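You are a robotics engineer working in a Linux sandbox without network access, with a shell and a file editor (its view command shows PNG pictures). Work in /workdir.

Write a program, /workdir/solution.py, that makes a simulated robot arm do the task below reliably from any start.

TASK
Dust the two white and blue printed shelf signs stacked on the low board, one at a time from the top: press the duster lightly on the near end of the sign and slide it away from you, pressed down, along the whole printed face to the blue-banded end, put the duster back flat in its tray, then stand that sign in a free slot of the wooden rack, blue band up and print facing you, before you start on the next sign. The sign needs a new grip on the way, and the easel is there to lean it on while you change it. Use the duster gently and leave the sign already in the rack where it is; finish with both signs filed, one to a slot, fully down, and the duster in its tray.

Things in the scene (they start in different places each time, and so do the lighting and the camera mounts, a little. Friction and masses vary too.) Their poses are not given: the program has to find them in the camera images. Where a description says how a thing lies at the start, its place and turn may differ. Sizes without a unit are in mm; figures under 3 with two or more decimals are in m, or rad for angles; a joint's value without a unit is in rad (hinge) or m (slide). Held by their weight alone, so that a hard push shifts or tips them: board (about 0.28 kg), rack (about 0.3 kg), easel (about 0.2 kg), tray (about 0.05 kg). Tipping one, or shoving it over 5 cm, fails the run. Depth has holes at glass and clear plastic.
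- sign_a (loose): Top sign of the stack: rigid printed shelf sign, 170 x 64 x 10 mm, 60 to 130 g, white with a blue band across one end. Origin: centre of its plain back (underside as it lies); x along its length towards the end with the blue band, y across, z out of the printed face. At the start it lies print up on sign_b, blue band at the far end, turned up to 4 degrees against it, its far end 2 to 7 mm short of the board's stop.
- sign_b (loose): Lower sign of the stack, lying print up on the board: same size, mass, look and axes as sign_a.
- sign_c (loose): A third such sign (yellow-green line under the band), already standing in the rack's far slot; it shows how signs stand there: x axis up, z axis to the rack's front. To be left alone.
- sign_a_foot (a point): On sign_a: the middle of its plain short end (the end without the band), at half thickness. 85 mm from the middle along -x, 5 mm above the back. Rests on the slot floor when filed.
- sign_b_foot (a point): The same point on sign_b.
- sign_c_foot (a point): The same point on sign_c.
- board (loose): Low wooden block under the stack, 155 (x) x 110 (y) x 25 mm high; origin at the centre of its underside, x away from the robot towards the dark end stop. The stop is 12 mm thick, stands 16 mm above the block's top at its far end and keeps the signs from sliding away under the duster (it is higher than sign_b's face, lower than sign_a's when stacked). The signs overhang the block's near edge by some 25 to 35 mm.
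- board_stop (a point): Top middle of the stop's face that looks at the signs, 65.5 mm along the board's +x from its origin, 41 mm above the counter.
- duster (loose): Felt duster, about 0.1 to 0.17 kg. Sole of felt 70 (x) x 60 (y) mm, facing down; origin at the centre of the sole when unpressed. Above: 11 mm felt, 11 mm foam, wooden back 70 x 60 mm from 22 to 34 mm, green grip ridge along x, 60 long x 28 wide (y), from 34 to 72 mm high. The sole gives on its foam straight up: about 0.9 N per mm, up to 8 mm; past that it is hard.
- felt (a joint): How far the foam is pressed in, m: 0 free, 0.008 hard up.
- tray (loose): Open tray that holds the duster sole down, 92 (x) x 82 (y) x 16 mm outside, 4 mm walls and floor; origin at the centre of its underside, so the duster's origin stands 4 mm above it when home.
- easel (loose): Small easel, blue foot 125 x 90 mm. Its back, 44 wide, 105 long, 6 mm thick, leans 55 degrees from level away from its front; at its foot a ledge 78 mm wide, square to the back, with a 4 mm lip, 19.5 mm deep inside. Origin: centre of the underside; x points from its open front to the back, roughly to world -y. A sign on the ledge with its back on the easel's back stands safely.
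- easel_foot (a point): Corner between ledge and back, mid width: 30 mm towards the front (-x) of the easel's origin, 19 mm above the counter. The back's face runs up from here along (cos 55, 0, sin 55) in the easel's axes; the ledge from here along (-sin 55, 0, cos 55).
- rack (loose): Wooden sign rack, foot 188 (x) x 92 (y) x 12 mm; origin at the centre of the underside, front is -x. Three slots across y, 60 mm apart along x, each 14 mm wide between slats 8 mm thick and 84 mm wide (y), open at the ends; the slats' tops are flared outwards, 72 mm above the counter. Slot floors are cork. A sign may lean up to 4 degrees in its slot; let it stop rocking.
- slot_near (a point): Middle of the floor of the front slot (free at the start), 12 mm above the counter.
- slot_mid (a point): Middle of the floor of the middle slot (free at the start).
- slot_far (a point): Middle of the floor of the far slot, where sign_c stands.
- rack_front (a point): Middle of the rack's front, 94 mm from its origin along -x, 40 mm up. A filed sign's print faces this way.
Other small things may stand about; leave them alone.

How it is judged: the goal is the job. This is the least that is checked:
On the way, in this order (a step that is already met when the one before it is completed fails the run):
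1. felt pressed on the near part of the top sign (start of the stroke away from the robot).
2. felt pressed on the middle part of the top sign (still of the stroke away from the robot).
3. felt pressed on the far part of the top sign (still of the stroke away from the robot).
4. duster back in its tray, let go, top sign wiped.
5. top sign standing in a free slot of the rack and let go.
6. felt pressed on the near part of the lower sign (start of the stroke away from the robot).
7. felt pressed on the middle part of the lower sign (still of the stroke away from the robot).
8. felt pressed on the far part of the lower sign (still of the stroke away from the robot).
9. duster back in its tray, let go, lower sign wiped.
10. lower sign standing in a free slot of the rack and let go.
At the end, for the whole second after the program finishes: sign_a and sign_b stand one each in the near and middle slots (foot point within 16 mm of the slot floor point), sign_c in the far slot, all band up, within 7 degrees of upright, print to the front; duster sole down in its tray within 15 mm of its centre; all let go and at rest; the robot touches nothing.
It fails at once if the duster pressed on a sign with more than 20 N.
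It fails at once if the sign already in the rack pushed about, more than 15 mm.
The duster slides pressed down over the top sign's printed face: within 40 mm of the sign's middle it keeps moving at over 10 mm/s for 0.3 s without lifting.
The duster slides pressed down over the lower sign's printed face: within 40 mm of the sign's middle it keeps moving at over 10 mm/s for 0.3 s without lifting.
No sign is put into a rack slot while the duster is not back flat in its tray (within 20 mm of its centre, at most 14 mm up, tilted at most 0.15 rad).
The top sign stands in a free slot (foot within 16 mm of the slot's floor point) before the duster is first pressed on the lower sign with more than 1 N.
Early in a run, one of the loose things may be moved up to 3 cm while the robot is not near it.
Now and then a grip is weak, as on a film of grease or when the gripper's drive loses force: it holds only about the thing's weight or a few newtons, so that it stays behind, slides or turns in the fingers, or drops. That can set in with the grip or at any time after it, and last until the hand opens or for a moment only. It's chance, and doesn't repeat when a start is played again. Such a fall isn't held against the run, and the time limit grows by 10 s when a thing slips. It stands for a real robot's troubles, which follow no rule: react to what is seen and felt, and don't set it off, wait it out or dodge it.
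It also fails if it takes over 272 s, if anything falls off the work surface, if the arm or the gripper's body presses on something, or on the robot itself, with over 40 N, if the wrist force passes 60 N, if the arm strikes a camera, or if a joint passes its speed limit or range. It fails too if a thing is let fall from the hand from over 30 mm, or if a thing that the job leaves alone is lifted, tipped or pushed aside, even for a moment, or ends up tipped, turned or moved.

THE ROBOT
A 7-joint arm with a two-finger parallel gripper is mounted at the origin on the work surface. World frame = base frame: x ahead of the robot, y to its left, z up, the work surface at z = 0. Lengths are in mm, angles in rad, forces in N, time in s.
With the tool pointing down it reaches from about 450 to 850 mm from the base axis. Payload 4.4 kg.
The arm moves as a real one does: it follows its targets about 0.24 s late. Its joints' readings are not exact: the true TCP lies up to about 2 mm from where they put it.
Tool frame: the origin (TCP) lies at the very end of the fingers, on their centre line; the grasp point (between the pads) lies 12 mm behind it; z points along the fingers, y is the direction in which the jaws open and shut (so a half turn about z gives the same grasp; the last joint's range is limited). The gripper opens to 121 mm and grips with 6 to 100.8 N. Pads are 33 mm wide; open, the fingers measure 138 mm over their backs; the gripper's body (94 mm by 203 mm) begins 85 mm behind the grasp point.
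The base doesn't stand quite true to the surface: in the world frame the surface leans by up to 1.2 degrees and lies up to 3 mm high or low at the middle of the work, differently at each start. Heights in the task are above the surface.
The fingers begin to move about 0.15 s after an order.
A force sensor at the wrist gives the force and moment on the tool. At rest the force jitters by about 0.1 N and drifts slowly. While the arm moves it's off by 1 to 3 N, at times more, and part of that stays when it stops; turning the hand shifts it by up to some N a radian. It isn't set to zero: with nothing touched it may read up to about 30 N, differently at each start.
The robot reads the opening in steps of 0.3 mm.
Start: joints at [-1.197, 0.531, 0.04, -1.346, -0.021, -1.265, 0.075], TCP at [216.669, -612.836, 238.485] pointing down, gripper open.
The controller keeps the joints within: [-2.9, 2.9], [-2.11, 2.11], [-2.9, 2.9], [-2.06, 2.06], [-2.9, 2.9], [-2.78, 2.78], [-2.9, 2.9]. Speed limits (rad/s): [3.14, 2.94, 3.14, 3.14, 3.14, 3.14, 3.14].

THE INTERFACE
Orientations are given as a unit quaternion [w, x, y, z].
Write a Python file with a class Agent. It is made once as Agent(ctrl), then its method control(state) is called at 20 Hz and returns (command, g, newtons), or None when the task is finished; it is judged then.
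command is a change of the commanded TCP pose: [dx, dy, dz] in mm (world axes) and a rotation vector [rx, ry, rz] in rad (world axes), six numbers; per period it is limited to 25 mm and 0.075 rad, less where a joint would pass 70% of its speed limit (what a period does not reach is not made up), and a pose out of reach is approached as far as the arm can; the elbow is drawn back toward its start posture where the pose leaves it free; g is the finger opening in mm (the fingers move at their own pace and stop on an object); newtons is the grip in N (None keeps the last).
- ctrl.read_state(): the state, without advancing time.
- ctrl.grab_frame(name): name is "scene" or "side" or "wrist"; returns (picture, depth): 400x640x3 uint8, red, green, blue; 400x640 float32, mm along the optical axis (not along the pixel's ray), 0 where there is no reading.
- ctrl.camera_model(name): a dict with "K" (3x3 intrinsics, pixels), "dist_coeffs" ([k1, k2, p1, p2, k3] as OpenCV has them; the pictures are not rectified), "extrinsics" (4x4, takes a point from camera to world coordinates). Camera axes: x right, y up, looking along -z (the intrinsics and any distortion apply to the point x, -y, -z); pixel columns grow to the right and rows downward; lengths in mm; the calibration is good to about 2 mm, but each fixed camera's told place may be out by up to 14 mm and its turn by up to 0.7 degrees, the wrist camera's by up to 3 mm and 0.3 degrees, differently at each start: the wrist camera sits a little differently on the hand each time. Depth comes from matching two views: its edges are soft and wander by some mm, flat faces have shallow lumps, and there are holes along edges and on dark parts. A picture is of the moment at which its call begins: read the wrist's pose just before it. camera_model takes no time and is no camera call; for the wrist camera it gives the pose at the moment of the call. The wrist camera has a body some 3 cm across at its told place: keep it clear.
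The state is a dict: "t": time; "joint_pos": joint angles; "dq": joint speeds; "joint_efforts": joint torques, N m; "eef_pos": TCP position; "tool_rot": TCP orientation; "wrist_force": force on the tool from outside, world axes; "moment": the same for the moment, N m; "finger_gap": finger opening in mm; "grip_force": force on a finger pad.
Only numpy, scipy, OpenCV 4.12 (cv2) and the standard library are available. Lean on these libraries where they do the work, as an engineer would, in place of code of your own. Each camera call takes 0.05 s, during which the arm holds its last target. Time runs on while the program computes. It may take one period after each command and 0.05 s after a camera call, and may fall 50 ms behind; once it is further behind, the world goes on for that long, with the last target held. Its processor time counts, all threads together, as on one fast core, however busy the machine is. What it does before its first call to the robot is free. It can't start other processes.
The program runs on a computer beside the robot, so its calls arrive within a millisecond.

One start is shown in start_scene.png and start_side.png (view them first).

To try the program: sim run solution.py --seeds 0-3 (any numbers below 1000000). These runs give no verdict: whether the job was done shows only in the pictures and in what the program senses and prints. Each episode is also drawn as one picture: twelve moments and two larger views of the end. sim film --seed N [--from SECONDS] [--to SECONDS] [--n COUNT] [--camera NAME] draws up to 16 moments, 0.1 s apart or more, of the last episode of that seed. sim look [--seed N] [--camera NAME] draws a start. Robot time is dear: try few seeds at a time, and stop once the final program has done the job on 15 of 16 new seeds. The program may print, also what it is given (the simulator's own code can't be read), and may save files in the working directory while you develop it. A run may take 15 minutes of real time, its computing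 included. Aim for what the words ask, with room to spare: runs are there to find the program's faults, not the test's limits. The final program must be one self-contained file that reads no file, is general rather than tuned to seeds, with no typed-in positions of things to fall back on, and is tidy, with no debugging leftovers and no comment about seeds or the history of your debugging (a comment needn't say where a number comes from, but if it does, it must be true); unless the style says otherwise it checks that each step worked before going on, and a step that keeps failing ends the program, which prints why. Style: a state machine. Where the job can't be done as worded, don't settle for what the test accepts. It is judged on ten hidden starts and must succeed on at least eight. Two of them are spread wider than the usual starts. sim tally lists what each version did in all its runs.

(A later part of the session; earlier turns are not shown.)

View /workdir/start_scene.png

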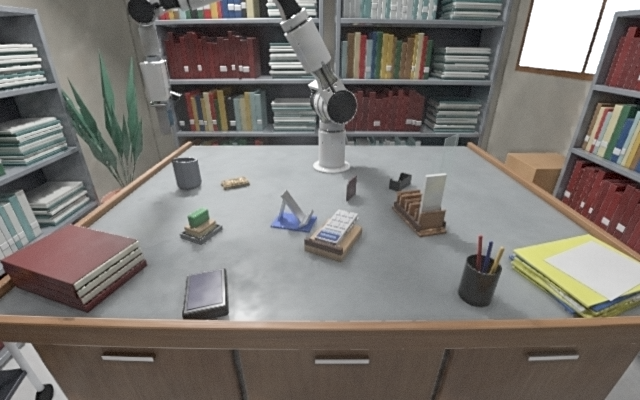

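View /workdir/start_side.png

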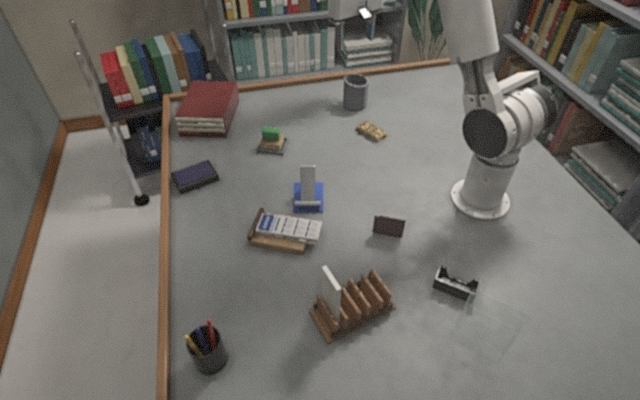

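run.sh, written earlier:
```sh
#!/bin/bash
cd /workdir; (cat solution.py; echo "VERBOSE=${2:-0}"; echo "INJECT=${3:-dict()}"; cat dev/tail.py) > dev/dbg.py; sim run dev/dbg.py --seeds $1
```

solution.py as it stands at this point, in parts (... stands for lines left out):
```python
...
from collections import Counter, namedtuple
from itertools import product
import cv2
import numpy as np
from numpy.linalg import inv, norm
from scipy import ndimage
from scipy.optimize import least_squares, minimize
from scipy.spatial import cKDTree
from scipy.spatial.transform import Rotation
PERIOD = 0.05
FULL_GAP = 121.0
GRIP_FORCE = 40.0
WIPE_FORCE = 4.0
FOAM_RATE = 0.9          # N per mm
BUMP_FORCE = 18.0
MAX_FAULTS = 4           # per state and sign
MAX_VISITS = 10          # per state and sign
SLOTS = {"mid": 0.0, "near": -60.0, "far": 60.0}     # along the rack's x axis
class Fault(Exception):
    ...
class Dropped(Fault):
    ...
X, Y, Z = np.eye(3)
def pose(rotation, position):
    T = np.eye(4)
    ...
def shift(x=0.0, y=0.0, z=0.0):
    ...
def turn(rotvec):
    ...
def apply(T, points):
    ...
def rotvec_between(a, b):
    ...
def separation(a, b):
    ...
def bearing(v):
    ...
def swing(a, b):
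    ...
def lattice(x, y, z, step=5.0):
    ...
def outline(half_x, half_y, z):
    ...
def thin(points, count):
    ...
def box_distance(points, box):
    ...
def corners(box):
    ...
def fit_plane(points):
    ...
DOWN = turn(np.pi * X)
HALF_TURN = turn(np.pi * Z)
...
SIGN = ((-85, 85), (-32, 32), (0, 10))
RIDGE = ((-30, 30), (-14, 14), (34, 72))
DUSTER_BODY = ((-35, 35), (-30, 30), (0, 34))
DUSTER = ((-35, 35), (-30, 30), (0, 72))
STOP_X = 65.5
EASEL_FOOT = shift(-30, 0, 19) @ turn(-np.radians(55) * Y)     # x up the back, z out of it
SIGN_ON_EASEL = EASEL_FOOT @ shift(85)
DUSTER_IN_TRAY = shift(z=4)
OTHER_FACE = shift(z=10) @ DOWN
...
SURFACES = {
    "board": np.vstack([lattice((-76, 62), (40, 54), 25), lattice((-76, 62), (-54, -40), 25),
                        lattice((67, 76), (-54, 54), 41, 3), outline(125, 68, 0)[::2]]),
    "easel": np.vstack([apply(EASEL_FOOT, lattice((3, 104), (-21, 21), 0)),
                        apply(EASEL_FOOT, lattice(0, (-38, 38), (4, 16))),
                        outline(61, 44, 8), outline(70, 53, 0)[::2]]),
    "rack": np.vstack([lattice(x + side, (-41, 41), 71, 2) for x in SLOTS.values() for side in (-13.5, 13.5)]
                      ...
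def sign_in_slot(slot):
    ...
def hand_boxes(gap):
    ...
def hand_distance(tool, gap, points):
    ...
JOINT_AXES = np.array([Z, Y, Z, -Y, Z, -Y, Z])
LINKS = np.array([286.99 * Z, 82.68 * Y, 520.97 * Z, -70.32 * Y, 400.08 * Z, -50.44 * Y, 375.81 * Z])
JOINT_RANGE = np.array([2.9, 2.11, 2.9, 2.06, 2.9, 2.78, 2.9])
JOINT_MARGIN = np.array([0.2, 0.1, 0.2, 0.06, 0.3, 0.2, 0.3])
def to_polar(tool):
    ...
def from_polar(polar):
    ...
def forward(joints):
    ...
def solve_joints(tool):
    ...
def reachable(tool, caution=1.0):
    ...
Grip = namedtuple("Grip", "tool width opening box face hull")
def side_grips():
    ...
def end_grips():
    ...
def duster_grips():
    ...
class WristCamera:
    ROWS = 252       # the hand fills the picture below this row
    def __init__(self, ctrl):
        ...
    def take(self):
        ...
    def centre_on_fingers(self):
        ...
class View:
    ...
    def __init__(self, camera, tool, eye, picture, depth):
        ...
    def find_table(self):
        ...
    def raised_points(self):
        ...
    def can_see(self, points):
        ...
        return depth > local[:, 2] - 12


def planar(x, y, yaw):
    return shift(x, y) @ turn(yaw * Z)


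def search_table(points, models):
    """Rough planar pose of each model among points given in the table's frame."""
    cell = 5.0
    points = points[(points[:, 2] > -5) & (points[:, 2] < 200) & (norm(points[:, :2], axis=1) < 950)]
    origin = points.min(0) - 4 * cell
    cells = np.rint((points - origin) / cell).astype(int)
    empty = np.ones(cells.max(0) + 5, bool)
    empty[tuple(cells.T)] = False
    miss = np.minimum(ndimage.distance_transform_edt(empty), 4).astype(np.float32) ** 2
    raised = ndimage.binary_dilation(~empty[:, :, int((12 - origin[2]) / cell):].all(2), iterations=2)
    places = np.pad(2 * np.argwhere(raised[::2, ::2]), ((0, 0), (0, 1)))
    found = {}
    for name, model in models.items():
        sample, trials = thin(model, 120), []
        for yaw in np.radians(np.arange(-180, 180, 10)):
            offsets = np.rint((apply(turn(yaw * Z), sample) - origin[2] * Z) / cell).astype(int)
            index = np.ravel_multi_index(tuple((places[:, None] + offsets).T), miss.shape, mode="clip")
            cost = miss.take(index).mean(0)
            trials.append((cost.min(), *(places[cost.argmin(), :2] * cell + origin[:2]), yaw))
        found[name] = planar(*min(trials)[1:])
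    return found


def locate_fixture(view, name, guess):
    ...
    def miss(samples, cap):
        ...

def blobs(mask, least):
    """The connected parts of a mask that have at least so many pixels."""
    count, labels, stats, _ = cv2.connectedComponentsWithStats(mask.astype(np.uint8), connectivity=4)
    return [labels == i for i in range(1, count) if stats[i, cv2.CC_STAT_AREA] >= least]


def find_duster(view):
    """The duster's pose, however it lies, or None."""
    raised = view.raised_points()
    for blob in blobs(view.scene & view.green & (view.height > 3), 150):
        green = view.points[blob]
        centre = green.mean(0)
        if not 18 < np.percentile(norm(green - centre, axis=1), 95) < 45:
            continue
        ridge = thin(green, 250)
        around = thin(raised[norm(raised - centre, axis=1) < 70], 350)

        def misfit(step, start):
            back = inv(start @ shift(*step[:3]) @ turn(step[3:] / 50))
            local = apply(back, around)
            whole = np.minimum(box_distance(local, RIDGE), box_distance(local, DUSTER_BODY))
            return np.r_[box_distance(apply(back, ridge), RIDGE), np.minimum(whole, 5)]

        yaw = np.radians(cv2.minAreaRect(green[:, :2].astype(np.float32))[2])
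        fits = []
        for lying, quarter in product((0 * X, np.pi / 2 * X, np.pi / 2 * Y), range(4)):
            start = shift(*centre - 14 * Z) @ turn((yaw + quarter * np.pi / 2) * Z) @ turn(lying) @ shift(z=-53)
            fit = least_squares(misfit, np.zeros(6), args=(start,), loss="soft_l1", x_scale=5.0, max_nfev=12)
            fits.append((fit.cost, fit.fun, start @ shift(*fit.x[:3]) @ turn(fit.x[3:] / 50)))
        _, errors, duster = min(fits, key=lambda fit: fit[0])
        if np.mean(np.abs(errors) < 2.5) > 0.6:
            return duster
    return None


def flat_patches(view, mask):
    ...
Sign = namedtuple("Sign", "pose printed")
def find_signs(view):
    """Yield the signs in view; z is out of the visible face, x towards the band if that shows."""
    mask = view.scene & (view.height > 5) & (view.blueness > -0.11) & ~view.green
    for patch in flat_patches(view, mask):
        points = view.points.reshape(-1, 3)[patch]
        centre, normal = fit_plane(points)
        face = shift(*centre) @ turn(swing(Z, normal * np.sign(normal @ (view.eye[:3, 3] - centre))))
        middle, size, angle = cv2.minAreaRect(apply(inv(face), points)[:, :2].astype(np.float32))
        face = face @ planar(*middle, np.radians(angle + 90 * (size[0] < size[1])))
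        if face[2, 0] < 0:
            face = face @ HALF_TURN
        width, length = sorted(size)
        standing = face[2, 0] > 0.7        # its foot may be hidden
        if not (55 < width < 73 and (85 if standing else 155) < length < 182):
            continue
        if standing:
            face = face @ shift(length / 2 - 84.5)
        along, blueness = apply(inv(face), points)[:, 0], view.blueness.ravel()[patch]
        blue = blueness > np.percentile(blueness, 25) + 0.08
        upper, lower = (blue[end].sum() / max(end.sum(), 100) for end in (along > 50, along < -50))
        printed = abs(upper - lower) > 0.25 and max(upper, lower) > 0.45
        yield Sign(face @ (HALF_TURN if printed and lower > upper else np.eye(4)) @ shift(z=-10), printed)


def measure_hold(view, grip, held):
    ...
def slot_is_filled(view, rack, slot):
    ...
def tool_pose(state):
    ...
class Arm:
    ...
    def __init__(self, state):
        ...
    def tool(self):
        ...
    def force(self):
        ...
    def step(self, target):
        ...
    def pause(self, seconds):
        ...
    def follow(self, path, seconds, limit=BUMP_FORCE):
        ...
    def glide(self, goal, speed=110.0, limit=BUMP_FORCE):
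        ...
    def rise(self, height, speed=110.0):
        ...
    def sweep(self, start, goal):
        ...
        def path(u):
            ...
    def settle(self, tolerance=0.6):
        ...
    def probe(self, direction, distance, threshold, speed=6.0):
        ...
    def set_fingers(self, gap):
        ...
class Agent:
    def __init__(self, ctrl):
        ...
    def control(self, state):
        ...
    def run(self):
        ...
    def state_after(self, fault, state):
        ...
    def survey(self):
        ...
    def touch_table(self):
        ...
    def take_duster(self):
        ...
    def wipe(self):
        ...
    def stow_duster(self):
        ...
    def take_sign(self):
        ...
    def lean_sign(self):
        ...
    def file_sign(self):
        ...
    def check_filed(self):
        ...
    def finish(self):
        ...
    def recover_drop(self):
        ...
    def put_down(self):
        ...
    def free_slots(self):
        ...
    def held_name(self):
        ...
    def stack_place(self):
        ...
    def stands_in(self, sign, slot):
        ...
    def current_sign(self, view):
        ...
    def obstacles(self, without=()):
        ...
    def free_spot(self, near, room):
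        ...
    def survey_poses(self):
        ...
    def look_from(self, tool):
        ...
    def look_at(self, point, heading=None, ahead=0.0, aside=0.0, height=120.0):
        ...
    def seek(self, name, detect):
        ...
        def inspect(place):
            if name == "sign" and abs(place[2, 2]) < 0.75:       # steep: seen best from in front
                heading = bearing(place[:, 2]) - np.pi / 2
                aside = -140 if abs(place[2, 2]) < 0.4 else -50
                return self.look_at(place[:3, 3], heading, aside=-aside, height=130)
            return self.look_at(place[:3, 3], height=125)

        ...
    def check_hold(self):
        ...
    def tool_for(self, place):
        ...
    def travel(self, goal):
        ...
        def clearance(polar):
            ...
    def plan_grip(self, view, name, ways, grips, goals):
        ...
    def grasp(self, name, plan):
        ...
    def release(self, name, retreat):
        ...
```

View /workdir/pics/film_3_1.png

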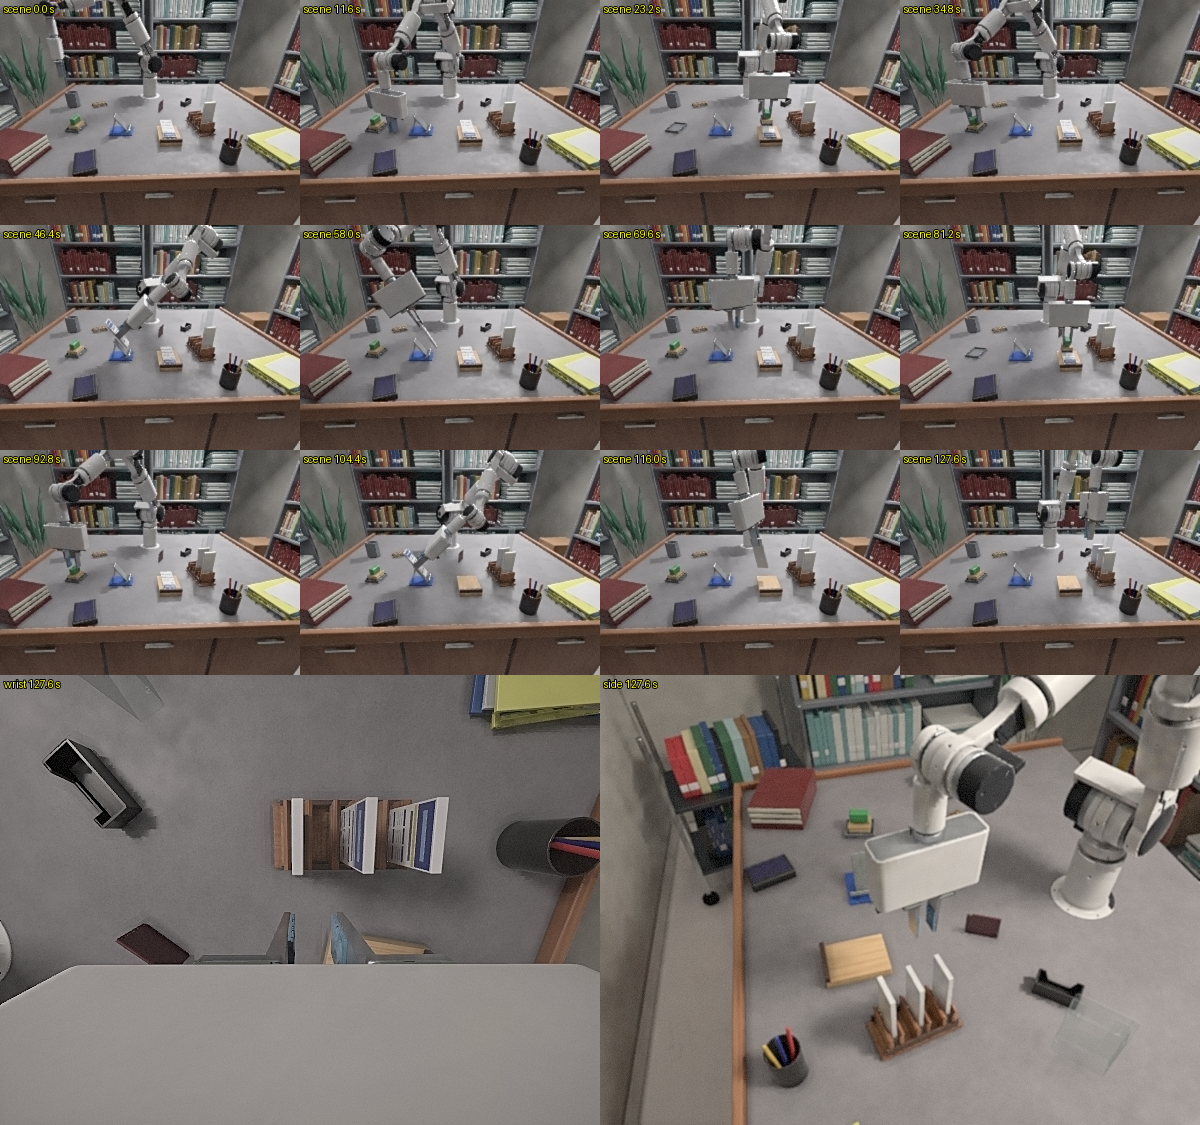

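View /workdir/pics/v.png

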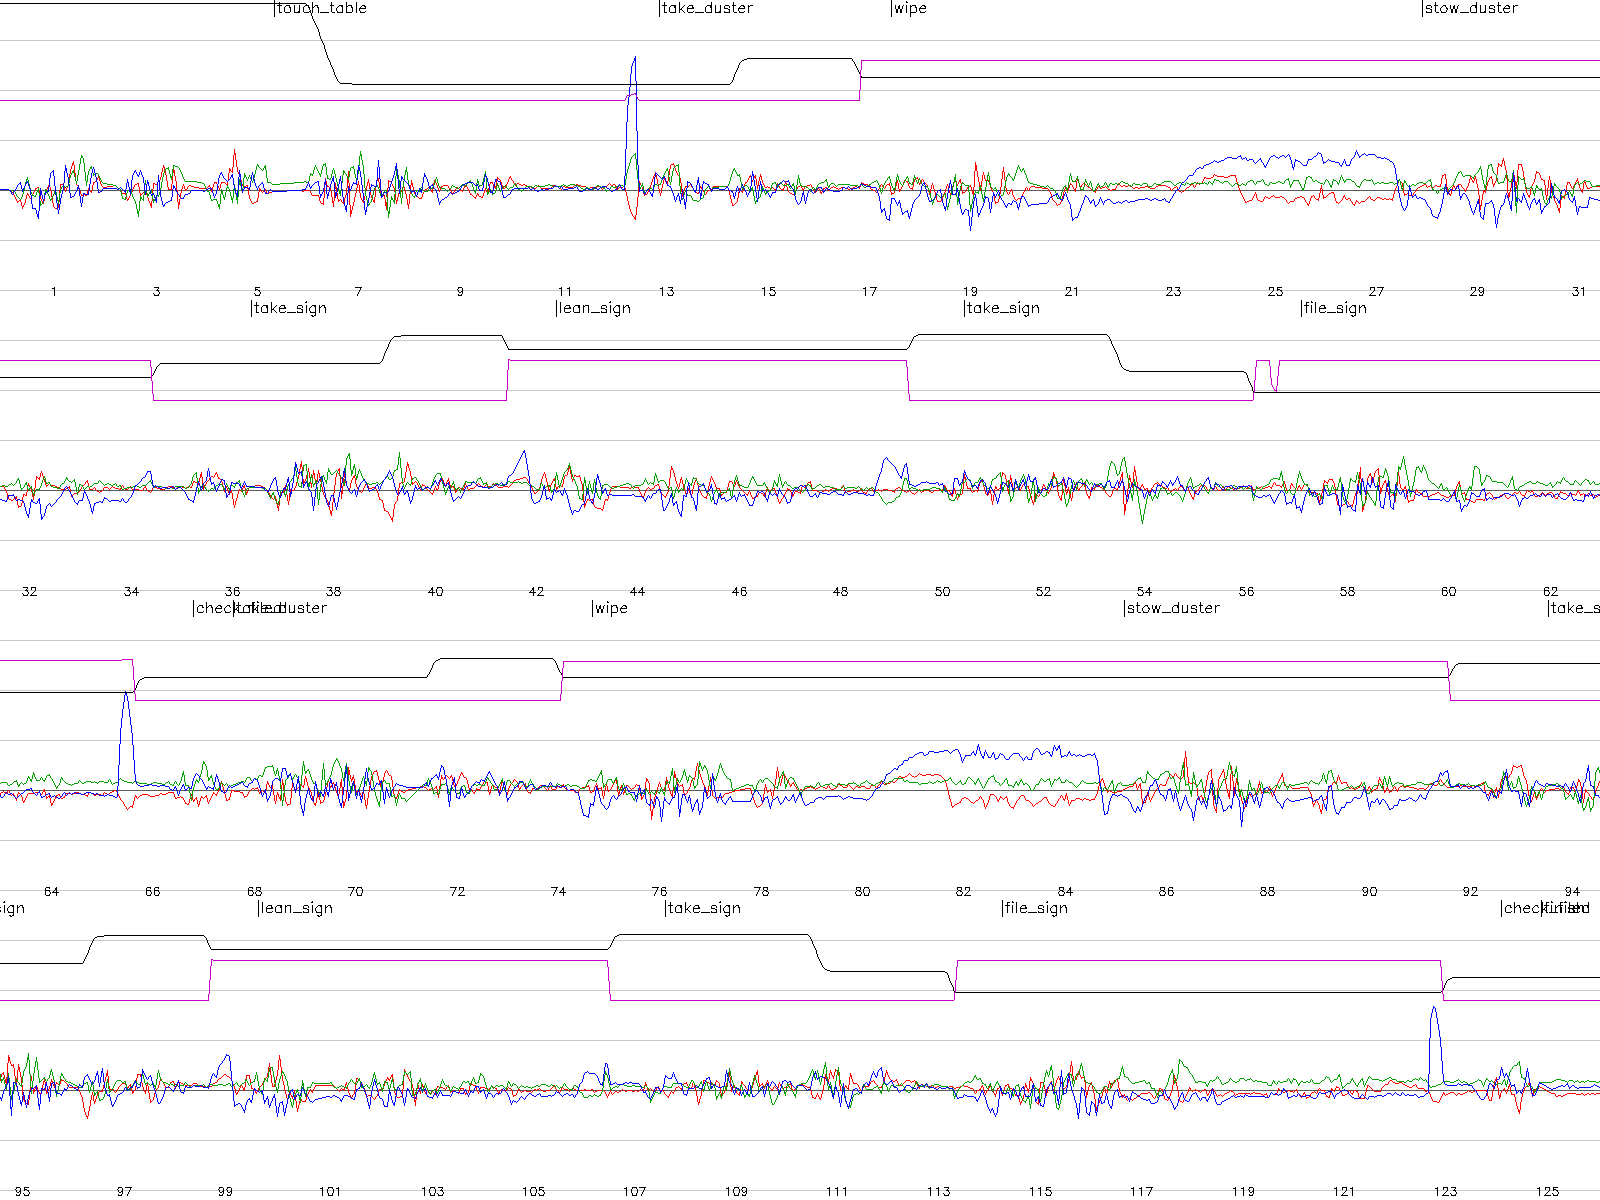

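```bash
cd /workdir; python3 - <<'E'
s=open('solution.py').read()
s=s.replace("""        if np.mean(np.abs(errors) < 2.5) > 0.6:
            return duster
""","""        if np.mean(np.abs(errors) < 2.5) > 0.6:
            return square_to_ridge(duster, green)
""")
s=s.replace('''def find_duster(view):''','''def square_to_ridge(duster, green):
    """Sharpen a duster pose by the outline of the ridge's top, if the whole of that shows."""
    local = apply(inv(duster), green)
    top = local[local[:, 2] > 68, :2]
    if len(top) < 100:
        return duster
    frame, length, width = bounding_rectangle(top)
    return duster @ frame if abs(length - 60) < 7 and abs(width - 28) < 6 else duster


def find_duster(view):''')
s=s.replace('''def search_table(''','''def bounding_rectangle(points):
    """Planar pose (x along the long side), length and width of the least rectangle round 2D points."""
    middle, size, angle = cv2.minAreaRect(points.astype(np.float32))
    return planar(*middle, np.radians(angle + 90 * (size[0] < size[1]))), max(size), min(size)


def search_table(''')
s=s.replace("""        middle, size, angle = cv2.minAreaRect(apply(inv(face), points)[:, :2].astype(np.float32))
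        face = face @ planar(*middle, np.radians(angle + 90 * (size[0] < size[1])))
""","""        frame, length, width = bounding_rectangle(apply(inv(face), points)[:, :2])
        face = face @ frame
""").replace("        width, length = sorted(size)\n","")
s=s.replace("""                aside = -140 if abs(place[2, 2]) < 0.4 else -50
                return self.look_at(place[:3, 3], heading, aside=-aside, height=130)""","""                return self.look_at(place[:3, 3], heading, aside=140 if abs(place[2, 2]) < 0.4 else 50, height=130)""")
open('solution.py','w').write(s)
E
time dev/run.sh 19-22
```

```text
seed 19: ran (45.05 s, 3.75 s of it while the program computed)
  peaks (forces smoothed over 0.04 s; joint_speed as a share of its limit): {'wrist_N': 9.15, 'joint_speed': 0.36}
  printed:
    id 1344984
    40.5 s, take_sign: no grip on the sign has reach and room
    41.2 s, take_sign: no grip on the sign has reach and room
    42.0 s, take_sign: no grip on the sign has reach and room
    42.8 s, take_sign: no grip on the sign has reach and room
    43.4 s, take_sign: no grip on the sign has reach and room
    Giving up: take_sign keeps failing (no grip on the sign has reach and room).
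    survey@0 touch_table@5 take_duster@13 wipe@19 stow_duster@31 take_sign@38 take_sign@40 take_sign@41 take_sign@42 take_sign@43
    corr [0.  1.1 0.6]
seed 20: ran (21.47 s, 0.07 s of it while the program computed)
  peaks (forces smoothed over 0.04 s; joint_speed as a share of its limit): {'wrist_N': 1.79, 'joint_speed': 0.17}
  printed:
    id 1328319
    5.2 s, survey: the duster is not in sight
    8.9 s, survey: the duster is not in sight
    12.7 s, survey: the duster is not in sight
    16.4 s, survey: the duster is not in sight
    20.1 s, survey: the duster is not in sight
    Giving up: survey keeps failing (the duster is not in sight).
    survey@0 survey@5 survey@9 survey@13 survey@16
    corr [ 0.  -0.5  0. ]
seed 21: ran (139.47 s, 2.82 s of it while the program computed)
  peaks (forces smoothed over 0.04 s; joint_speed as a share of its limit): {'wrist_N': 16.12, 'joint_speed': 0.45}
  printed:
    id 1332175
    Both signs are dusted and filed, and the duster is in its tray.
    survey@0 touch_table@5 take_duster@14 wipe@20 stow_duster@31 take_sign@40 lean_sign@47 take_sign@55 file_sign@62 check_filed@74 take_duster@75 wipe@83 stow_duster@94 take_sign@102 lean_sign@109 take_sign@117 file_sign@124 check_filed@136 finish@137
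    corr [ 0.  -0.7  0.9]
seed 22: ran (130.2 s, 2.85 s of it while the program computed)
  peaks (forces smoothed over 0.04 s; joint_speed as a share of its limit): {'wrist_N': 19.77, 'joint_speed': 0.41}
  printed:
    id 1336478
    12.8 s, touch_table: the hand met something on its way
    Both signs are dusted and filed, and the duster is in its tray.
    survey@0 touch_table@5 touch_table@13 take_duster@18 wipe@24 stow_duster@33 take_sign@39 lean_sign@45 take_sign@54 file_sign@62 check_filed@72 take_duster@73 wipe@80 stow_duster@89 take_sign@96 lean_sign@101 take_sign@109 file_sign@117 check_filed@127 finish@128
    corr [ 0.  -0.6 -1.5]
seed 19 drawn, picture: /workdir/pics/film_7_19.png
seed 20 drawn, picture: /workdir/pics/film_7_20.png
seed 21 drawn, picture: /workdir/pics/film_7_21.png
seed 22 drawn, picture: /workdir/pics/film_7_22.png
4 run

real	1m27.867s
user	0m0.034s
sys	0m0.003s
```

```bash
cd /workdir; cat > dev/lib.py <<'E'
import sys,pickle; sys.path.insert(0,'/workdir')
import solution; from solution import *
np.set_printoptions(precision=2,suppress=True,linewidth=200)
class U(pickle.Unpickler):
    def find_class(s,m,n): return Grip if n=='Grip' else super().find_class(m,n)
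class C:
    def camera_model(s,n): return dict(K=np.array([[284.99212743,0,318.63730702],[0,284.99212743,197.01038946],[0,0,1]]),dist_coeffs=np.array([-0.03755225,0,0,0,0]))
cam=WristCamera(C())
def load(i,n):
    tool,eye,pic,d,places,grip,held=U(open(f'/workdir/data/{i}/v{n}.pkl','rb')).load()
    v=View(cam,tool,eye,pic,d); v.find_table(); v.pic=pic; v.places=places; v.grip=grip; v.held=held; return v
def D(T): return f"{T[:3,3]} rpy{Rotation.from_matrix(T[:3,:3]).as_euler('xyz',degrees=True)}"
def show(vs):
    rows=[]
    for v in vs:
        h=cv2.applyColorMap(np.clip((v.height+10)*2,0,255).astype(np.uint8),cv2.COLORMAP_TURBO); h[~v.scene]=0; h[v.green]=255
        rows.append(np.hstack([v.pic[...,::-1],h]))
    cv2.imwrite('/workdir/pics/v.png',np.vstack(rows))
E
grep -E '^(11\.[5-9]|12\.)' data/1336478/st | cut -d' ' -f1-12; head -14 data/1336478/log; cd dev; python3 - <<'E'
from lib import *
show([load(1328319,2),load(1328319,3),load(1336478,5),load(1344984,12)])
v=load(1344984,12)
for k,p in v.places.items(): print(k,D(p))
s=list(find_signs(v))[0].pose; seat=v.places['easel']@SIGN_ON_EASEL
c=apply(v.places['rack']@sign_in_slot('far'),lattice(*SIGN,14))
for g in side_grips():
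    if abs(g.tool[0,3])<11 and g.tool[0,0]>0: print(D(g.tool),solve_joints(s@g.tool),solve_joints(seat@g.tool),solve_joints(seat@g.tool@shift(z=-60)),hand_distance(seat@g.tool,80,c).min())
E
```

View /workdir/pics/v.png

```text
11.53 435.20 -380.37 7.65 435.03 -379.97 5.48 -2.72 -7.24 -12.42 19.87 0.00
11.58 435.23 -380.39 7.44 435.03 -379.97 5.18 -2.77 -7.16 -12.26 19.87 0.00
11.63 435.27 -380.41 7.24 435.03 -379.98 4.88 -2.93 -7.24 -12.13 19.87 0.00
11.68 435.30 -380.45 7.04 435.03 -379.98 4.58 -2.70 -7.23 -11.89 19.87 0.00
11.73 435.33 -380.46 6.80 435.03 -379.98 4.28 -2.69 -7.19 -12.12 19.87 0.00
11.78 435.32 -380.47 6.49 435.02 -379.98 3.98 -2.50 -7.18 -12.03 19.87 0.00
11.83 435.28 -380.44 6.10 435.02 -379.98 3.68 -2.40 -7.38 -11.87 19.87 0.00
11.88 435.23 -380.41 5.70 435.02 -379.98 3.38 -2.58 -7.38 -11.64 19.87 0.00
11.93 435.17 -380.38 5.30 435.02 -379.99 3.08 -3.00 -7.07 -11.85 19.87 0.00
11.98 435.15 -380.35 4.92 435.01 -379.99 2.78 -3.15 -7.34 -11.85 19.87 0.00
12.03 435.13 -380.34 4.57 435.01 -379.99 2.48 -3.01 -7.03 -11.74 19.87 0.00
12.08 435.10 -380.34 4.23 435.01 -379.99 2.18 -2.93 -7.24 -12.11 19.87 0.00
12.13 435.09 -380.33 3.90 435.01 -379.99 1.88 -2.95 -7.14 -11.77 19.87 0.00
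12.18 435.09 -380.34 3.59 435.01 -379.99 1.58 -2.77 -6.83 -11.94 19.87 0.00
12.23 435.09 -380.34 3.29 435.00 -380.00 1.28 -3.11 -7.08 -12.10 19.87 0.00
12.28 435.08 -380.33 2.98 435.00 -380.00 0.98 -2.79 -7.23 -12.14 19.87 0.00
12.33 435.07 -380.34 2.68 435.00 -380.00 0.68 -2.98 -7.42 -12.01 19.87 0.00
12.38 435.07 -380.34 2.37 435.00 -380.00 0.38 -2.80 -7.10 -12.13 19.87 0.03
12.43 435.08 -380.36 2.26 435.01 -379.99 2.26 -3.78 -4.63 -1.12 19.87 5.47
12.48 435.07 -380.35 2.23 435.01 -379.99 3.66 -4.91 -2.97 5.54 19.87 8.70
12.53 435.07 -380.36 2.23 435.01 -379.99 7.49 -5.62 -1.70 9.35 19.87 10.69
12.58 435.07 -380.36 2.25 435.01 -379.99 13.21 -4.61 -3.57 1.12 19.87 6.49
12.63 435.07 -380.36 2.33 435.01 -379.99 20.29 -3.56 -6.40 -10.82 19.87 0.68
12.68 435.14 -380.38 2.91 435.01 -379.99 28.18 -2.65 -7.61 -12.82 19.87 0.00
12.73 434.46 -379.82 4.56 435.01 -379.99 13.21 -2.75 -7.05 -12.60 19.87 0.00
12.78 433.80 -379.32 7.78 435.01 -379.99 3.66 -3.32 -7.21 -13.35 19.87 0.00
12.83 434.07 -379.59 11.95 433.97 -379.36 5.11 -3.48 -7.14 -11.25 19.87 0.00
12.88 435.08 -380.55 14.52 431.09 -377.62 9.16 -2.40 -7.66 -10.39 19.87 0.00
12.93 435.58 -380.92 14.38 426.69 -374.94 15.34 -2.70 -7.38 -11.47 19.87 0.00
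12.98 435.76 -380.92 12.90 421.14 -371.53 23.17 -1.98 -7.54 -11.78 19.87 0.00
0.0 == survey
2.0 v2 duster [ 444.5 -266.     2.3] rpy[  -0.5   -0.8 -179.9]
3.8 v3 duster [ 445.3 -269.4    1.7] rpy[-0.6 -0.7 -2. ]
5.5 v4 duster None
5.5 == touch_table
12.5 probe 6.5 of 16
12.8 == touch_table
17.9 probe 6.5 of 16
18.5 == take_duster
19.9 v7 duster [ 445.7 -266.     4.4] rpy[ 0.3  0.5 -1.1]
19.9 plan ('[ 0. -0. 37.] rpy[180.   0.   0.]', array([-0.5,  0.6,  0. , -1.9,  0. , -0.7, -0.4]))
23.8 == wipe
24.9 v8 hold [-0.8  0.  -4.2] rpy[-0.   0.1 -0. ] 27.993000000000002
24.9 v8 board [ 588.2 -101.3   -0.8] rpy[-0.1  0.5 12.5] moved [3.  0.7 1.8]
board [566.77  42.5    2.77] rpy[  0.81  -0.37 -31.72]
easel [ 446.58 -121.84    0.31] rpy[  0.77   0.6  -90.  ]
rack [496.55 238.13   4.77] rpy[  0.83  -0.52 -20.  ]
duster [ 595.3  -260.09    4.28] rpy[  1.    -0.23 -16.26]
tray [ 595.33 -260.03    0.5 ] rpy[  1.    -0.23 -16.26]
sign [546.03  57.47  37.65] rpy[  0.85  -0.41 -31.82]
[0.  0.  1.8] rpy[180.   0.   0.] [ 0.17  0.58  0.   -1.86  0.01 -0.68  0.72] [ 0.38  0.7   0.   -2.2  -1.06 -1.05  2.9 ] [ 0.49  0.64  0.   -2.14 -0.91 -1.15  2.81] 67.88950351432392
[-3.3   0.    4.67] rpy[180.  10.   0.] [ 0.1   0.65  0.   -1.71  0.15 -0.91  0.56] [ 0.31  0.59  0.   -2.22 -1.   -0.92  2.75] [ 0.41  0.52  0.   -2.16 -0.85 -1.03  2.65] 113.92103513552769
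[6.18 0.   6.07] rpy[180. -15.   0.] [ 0.28  0.51  0.   -2.12 -0.54 -0.37  1.33] [ 0.47  0.87  0.   -2.15 -1.07 -1.27  3.04] [ 0.58  0.85  0.   -2.07 -0.94 -1.34  2.97] 35.73844955680346
[-8.8   0.    7.44] rpy[180.  20.   0.] [ 0.04  0.74  0.   -1.56  0.23 -1.13  0.47] [ 0.23  0.5   0.   -2.22 -0.89 -0.79  2.56] [ 0.31  0.42  0.   -2.16 -0.75 -0.92  2.46] 154.76711194566437
[-8.82  0.    6.07] rpy[180. -15.   0.] [ 0.3   0.5   0.   -2.15 -0.57 -0.36  1.38] [ 0.49  0.9   0.   -2.13 -1.06 -1.26  3.06] [ 0.59  0.87  0.   -2.06 -0.93 -1.33  2.98] 35.73844955680346
[6.2  0.   7.44] rpy[180.  20.   0.] [ 0.03  0.76  0.   -1.52  0.22 -1.16  0.47] [ 0.21  0.47  0.   -2.22 -0.88 -0.8   2.52] [ 0.29  0.39  0.   -2.15 -0.74 -0.93  2.42] 168.2999828024384
[ 3.93  0.   10.05] rpy[180.  30.   0.] [-0.02  0.86  0.   -1.36  0.28 -1.38  0.42] [ 0.11  0.41  0.   -2.19 -0.69 -0.7   2.25] [ 0.17  0.32  0.   -2.12 -0.57 -0.85  2.16] 204.81570643545214
[ 3.31  0.   12.41] rpy[180.  40.   0.] [-0.05  0.98  0.   -1.19  0.33 -1.59  0.4 ] [-0.01  0.37  0.   -2.14 -0.42 -0.66  1.89] [ 0.02  0.27  0.   -2.07 -0.35 -0.82  1.84] 238.72672657078635
[ 3.44  0.   14.44] rpy[180.  50.   0.] [-0.08  1.1   0.   -1.02  0.38 -1.8   0.4 ] [-0.15  0.36  0.   -2.07 -0.12 -0.69  1.51] [-0.14  0.27  0.   -2.   -0.1  -0.85  1.5 ] 261.2222275416893
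```

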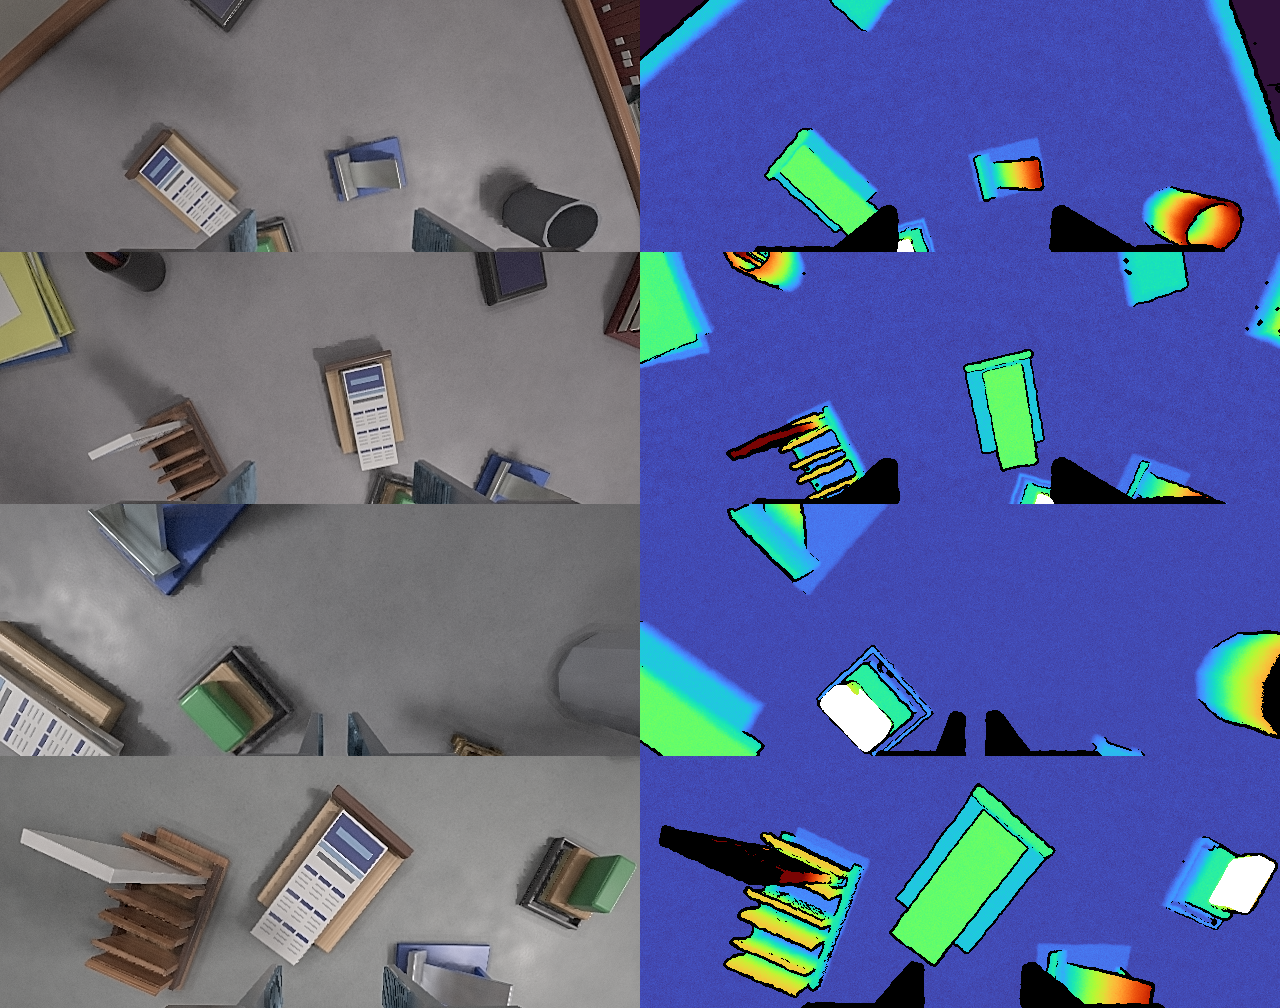

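```bash
cd /workdir/dev; python3 - <<'E'
from lib import *
def g(t,a):
    t=np.radians(t); return shift(a-12,0,1.8+16.5*np.sin(t))@turn(t*Y)@DOWN
for e in [(446,-122,-90),(446,-122,-70),(420,-120,-80),(430,-250,-65),(400,-350,-70),(480,-50,-110)]:
    seat=planar(e[0],e[1],np.radians(e[2]))@SIGN_ON_EASEL; print(e,'end',[ (lambda q:None if q is None else q[[3,5,6]])(solve_joints(seat@k.tool)) for k in list(end_grips())[:2]])
    for a in (0,30,65): print('  ',a,np.array([solve_joints(seat@g(t,a))[3] for t in (0,20,30,40,50,60,65,70)]))
for b in [(560,0,0),(620,50,0),(680,50,0),(730,50,0)]:
    s=planar(*b)@shift(z=25)
    for a in (0,65): print(b,a,np.array([(lambda q:np.nan if q is None else q[3])(solve_joints(s@g(t,a))) for t in (0,20,30,40,50,60,65,70)]))
E
```

```text
(446, -122, -90) end [array([-1.67, -1.3 , -0.89]), array([-1.67, -1.3 ,  2.25])]
   0 [-2.19 -2.21 -2.19 -2.14 -2.08 -2.   -1.96 -1.92]
   30 [-2.2  -2.2  -2.17 -2.11 -2.04 -1.96 -1.92 -1.89]
   65 [-2.21 -2.18 -2.14 -2.07 -2.   -1.91 -1.87 -1.83]
(446, -122, -70) end [array([-1.51, -1.45, -1.04]), array([-1.51, -1.45,  2.11])]
   0 [-2.46 -2.41 -2.34 -2.23 -2.1  -1.98 -1.92 -1.86]
   30 [-2.46 -2.39 -2.3  -2.18 -2.05 -1.93 -1.87 -1.81]
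   65 [-2.45 -2.35 -2.25 -2.12 -1.99 -1.87 -1.81 -1.75]
(420, -120, -80) end [array([-1.65, -1.35, -0.99]), array([-1.65, -1.35,  2.15])]
   0 [-2.38 -2.38 -2.33 -2.25 -2.15 -2.05 -2.   -1.95]
   30 [-2.39 -2.36 -2.3  -2.21 -2.11 -2.01 -1.96 -1.91]
   65 [-2.39 -2.33 -2.26 -2.16 -2.05 -1.95 -1.9  -1.85]
(430, -250, -65) end [array([-1.26, -1.62, -1.18]), array([-1.26, -1.62,  1.96])]
   0 [-2.63 -2.5  -2.39 -2.21 -2.03 -1.87 -1.8  -1.72]
   30 [-2.61 -2.46 -2.33 -2.14 -1.97 -1.81 -1.74 -1.66]
   65 [-2.58 -2.4  -2.25 -2.07 -1.9  -1.74 -1.66 -1.58]
(400, -350, -70) end [array([-1.1 , -1.72, -1.21]), array([-1.1 , -1.72,  1.93])]
   0 [-2.61 -2.45 -2.34 -2.13 -1.95 -1.78 -1.7  -1.62]
   30 [-2.58 -2.41 -2.27 -2.06 -1.88 -1.72 -1.63 -1.55]
   65 [-2.54 -2.36 -2.19 -1.99 -1.81 -1.64 -1.55 -1.47]
(480, -50, -110) end [array([-1.91, -1.04, -0.69]), array([-1.91, -1.04, -3.83])]
   0 [-1.75 -1.87 -1.92 -1.96 -1.98 -1.99 -1.99 -1.99]
   30 [-1.78 -1.88 -1.92 -1.95 -1.97 -1.97 -1.97 -1.97]
   65 [-1.81 -1.89 -1.92 -1.94 -1.95 -1.95 -1.94 -1.94]
(560, 0, 0) 0 [-1.86 -1.49 -1.29 -1.09 -0.88 -0.64 -0.51 -0.34]
(560, 0, 0) 65 [-1.68 -1.26 -1.03 -0.77 -0.43   nan   nan   nan]
(620, 50, 0) 0 [-1.68 -1.27 -1.04 -0.79 -0.46   nan   nan   nan]
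(620, 50, 0) 65 [-1.48 -1.01 -0.7  -0.2    nan   nan   nan   nan]
(680, 50, 0) 0 [-1.5  -1.03 -0.74 -0.29   nan   nan   nan   nan]
(680, 50, 0) 65 [-1.28 -0.69   nan   nan   nan   nan   nan   nan]
(730, 50, 0) 0 [-1.33 -0.78 -0.31   nan   nan   nan   nan   nan]
(730, 50, 0) 65 [-1.08 -0.18   nan   nan   nan   nan   nan   nan]
```

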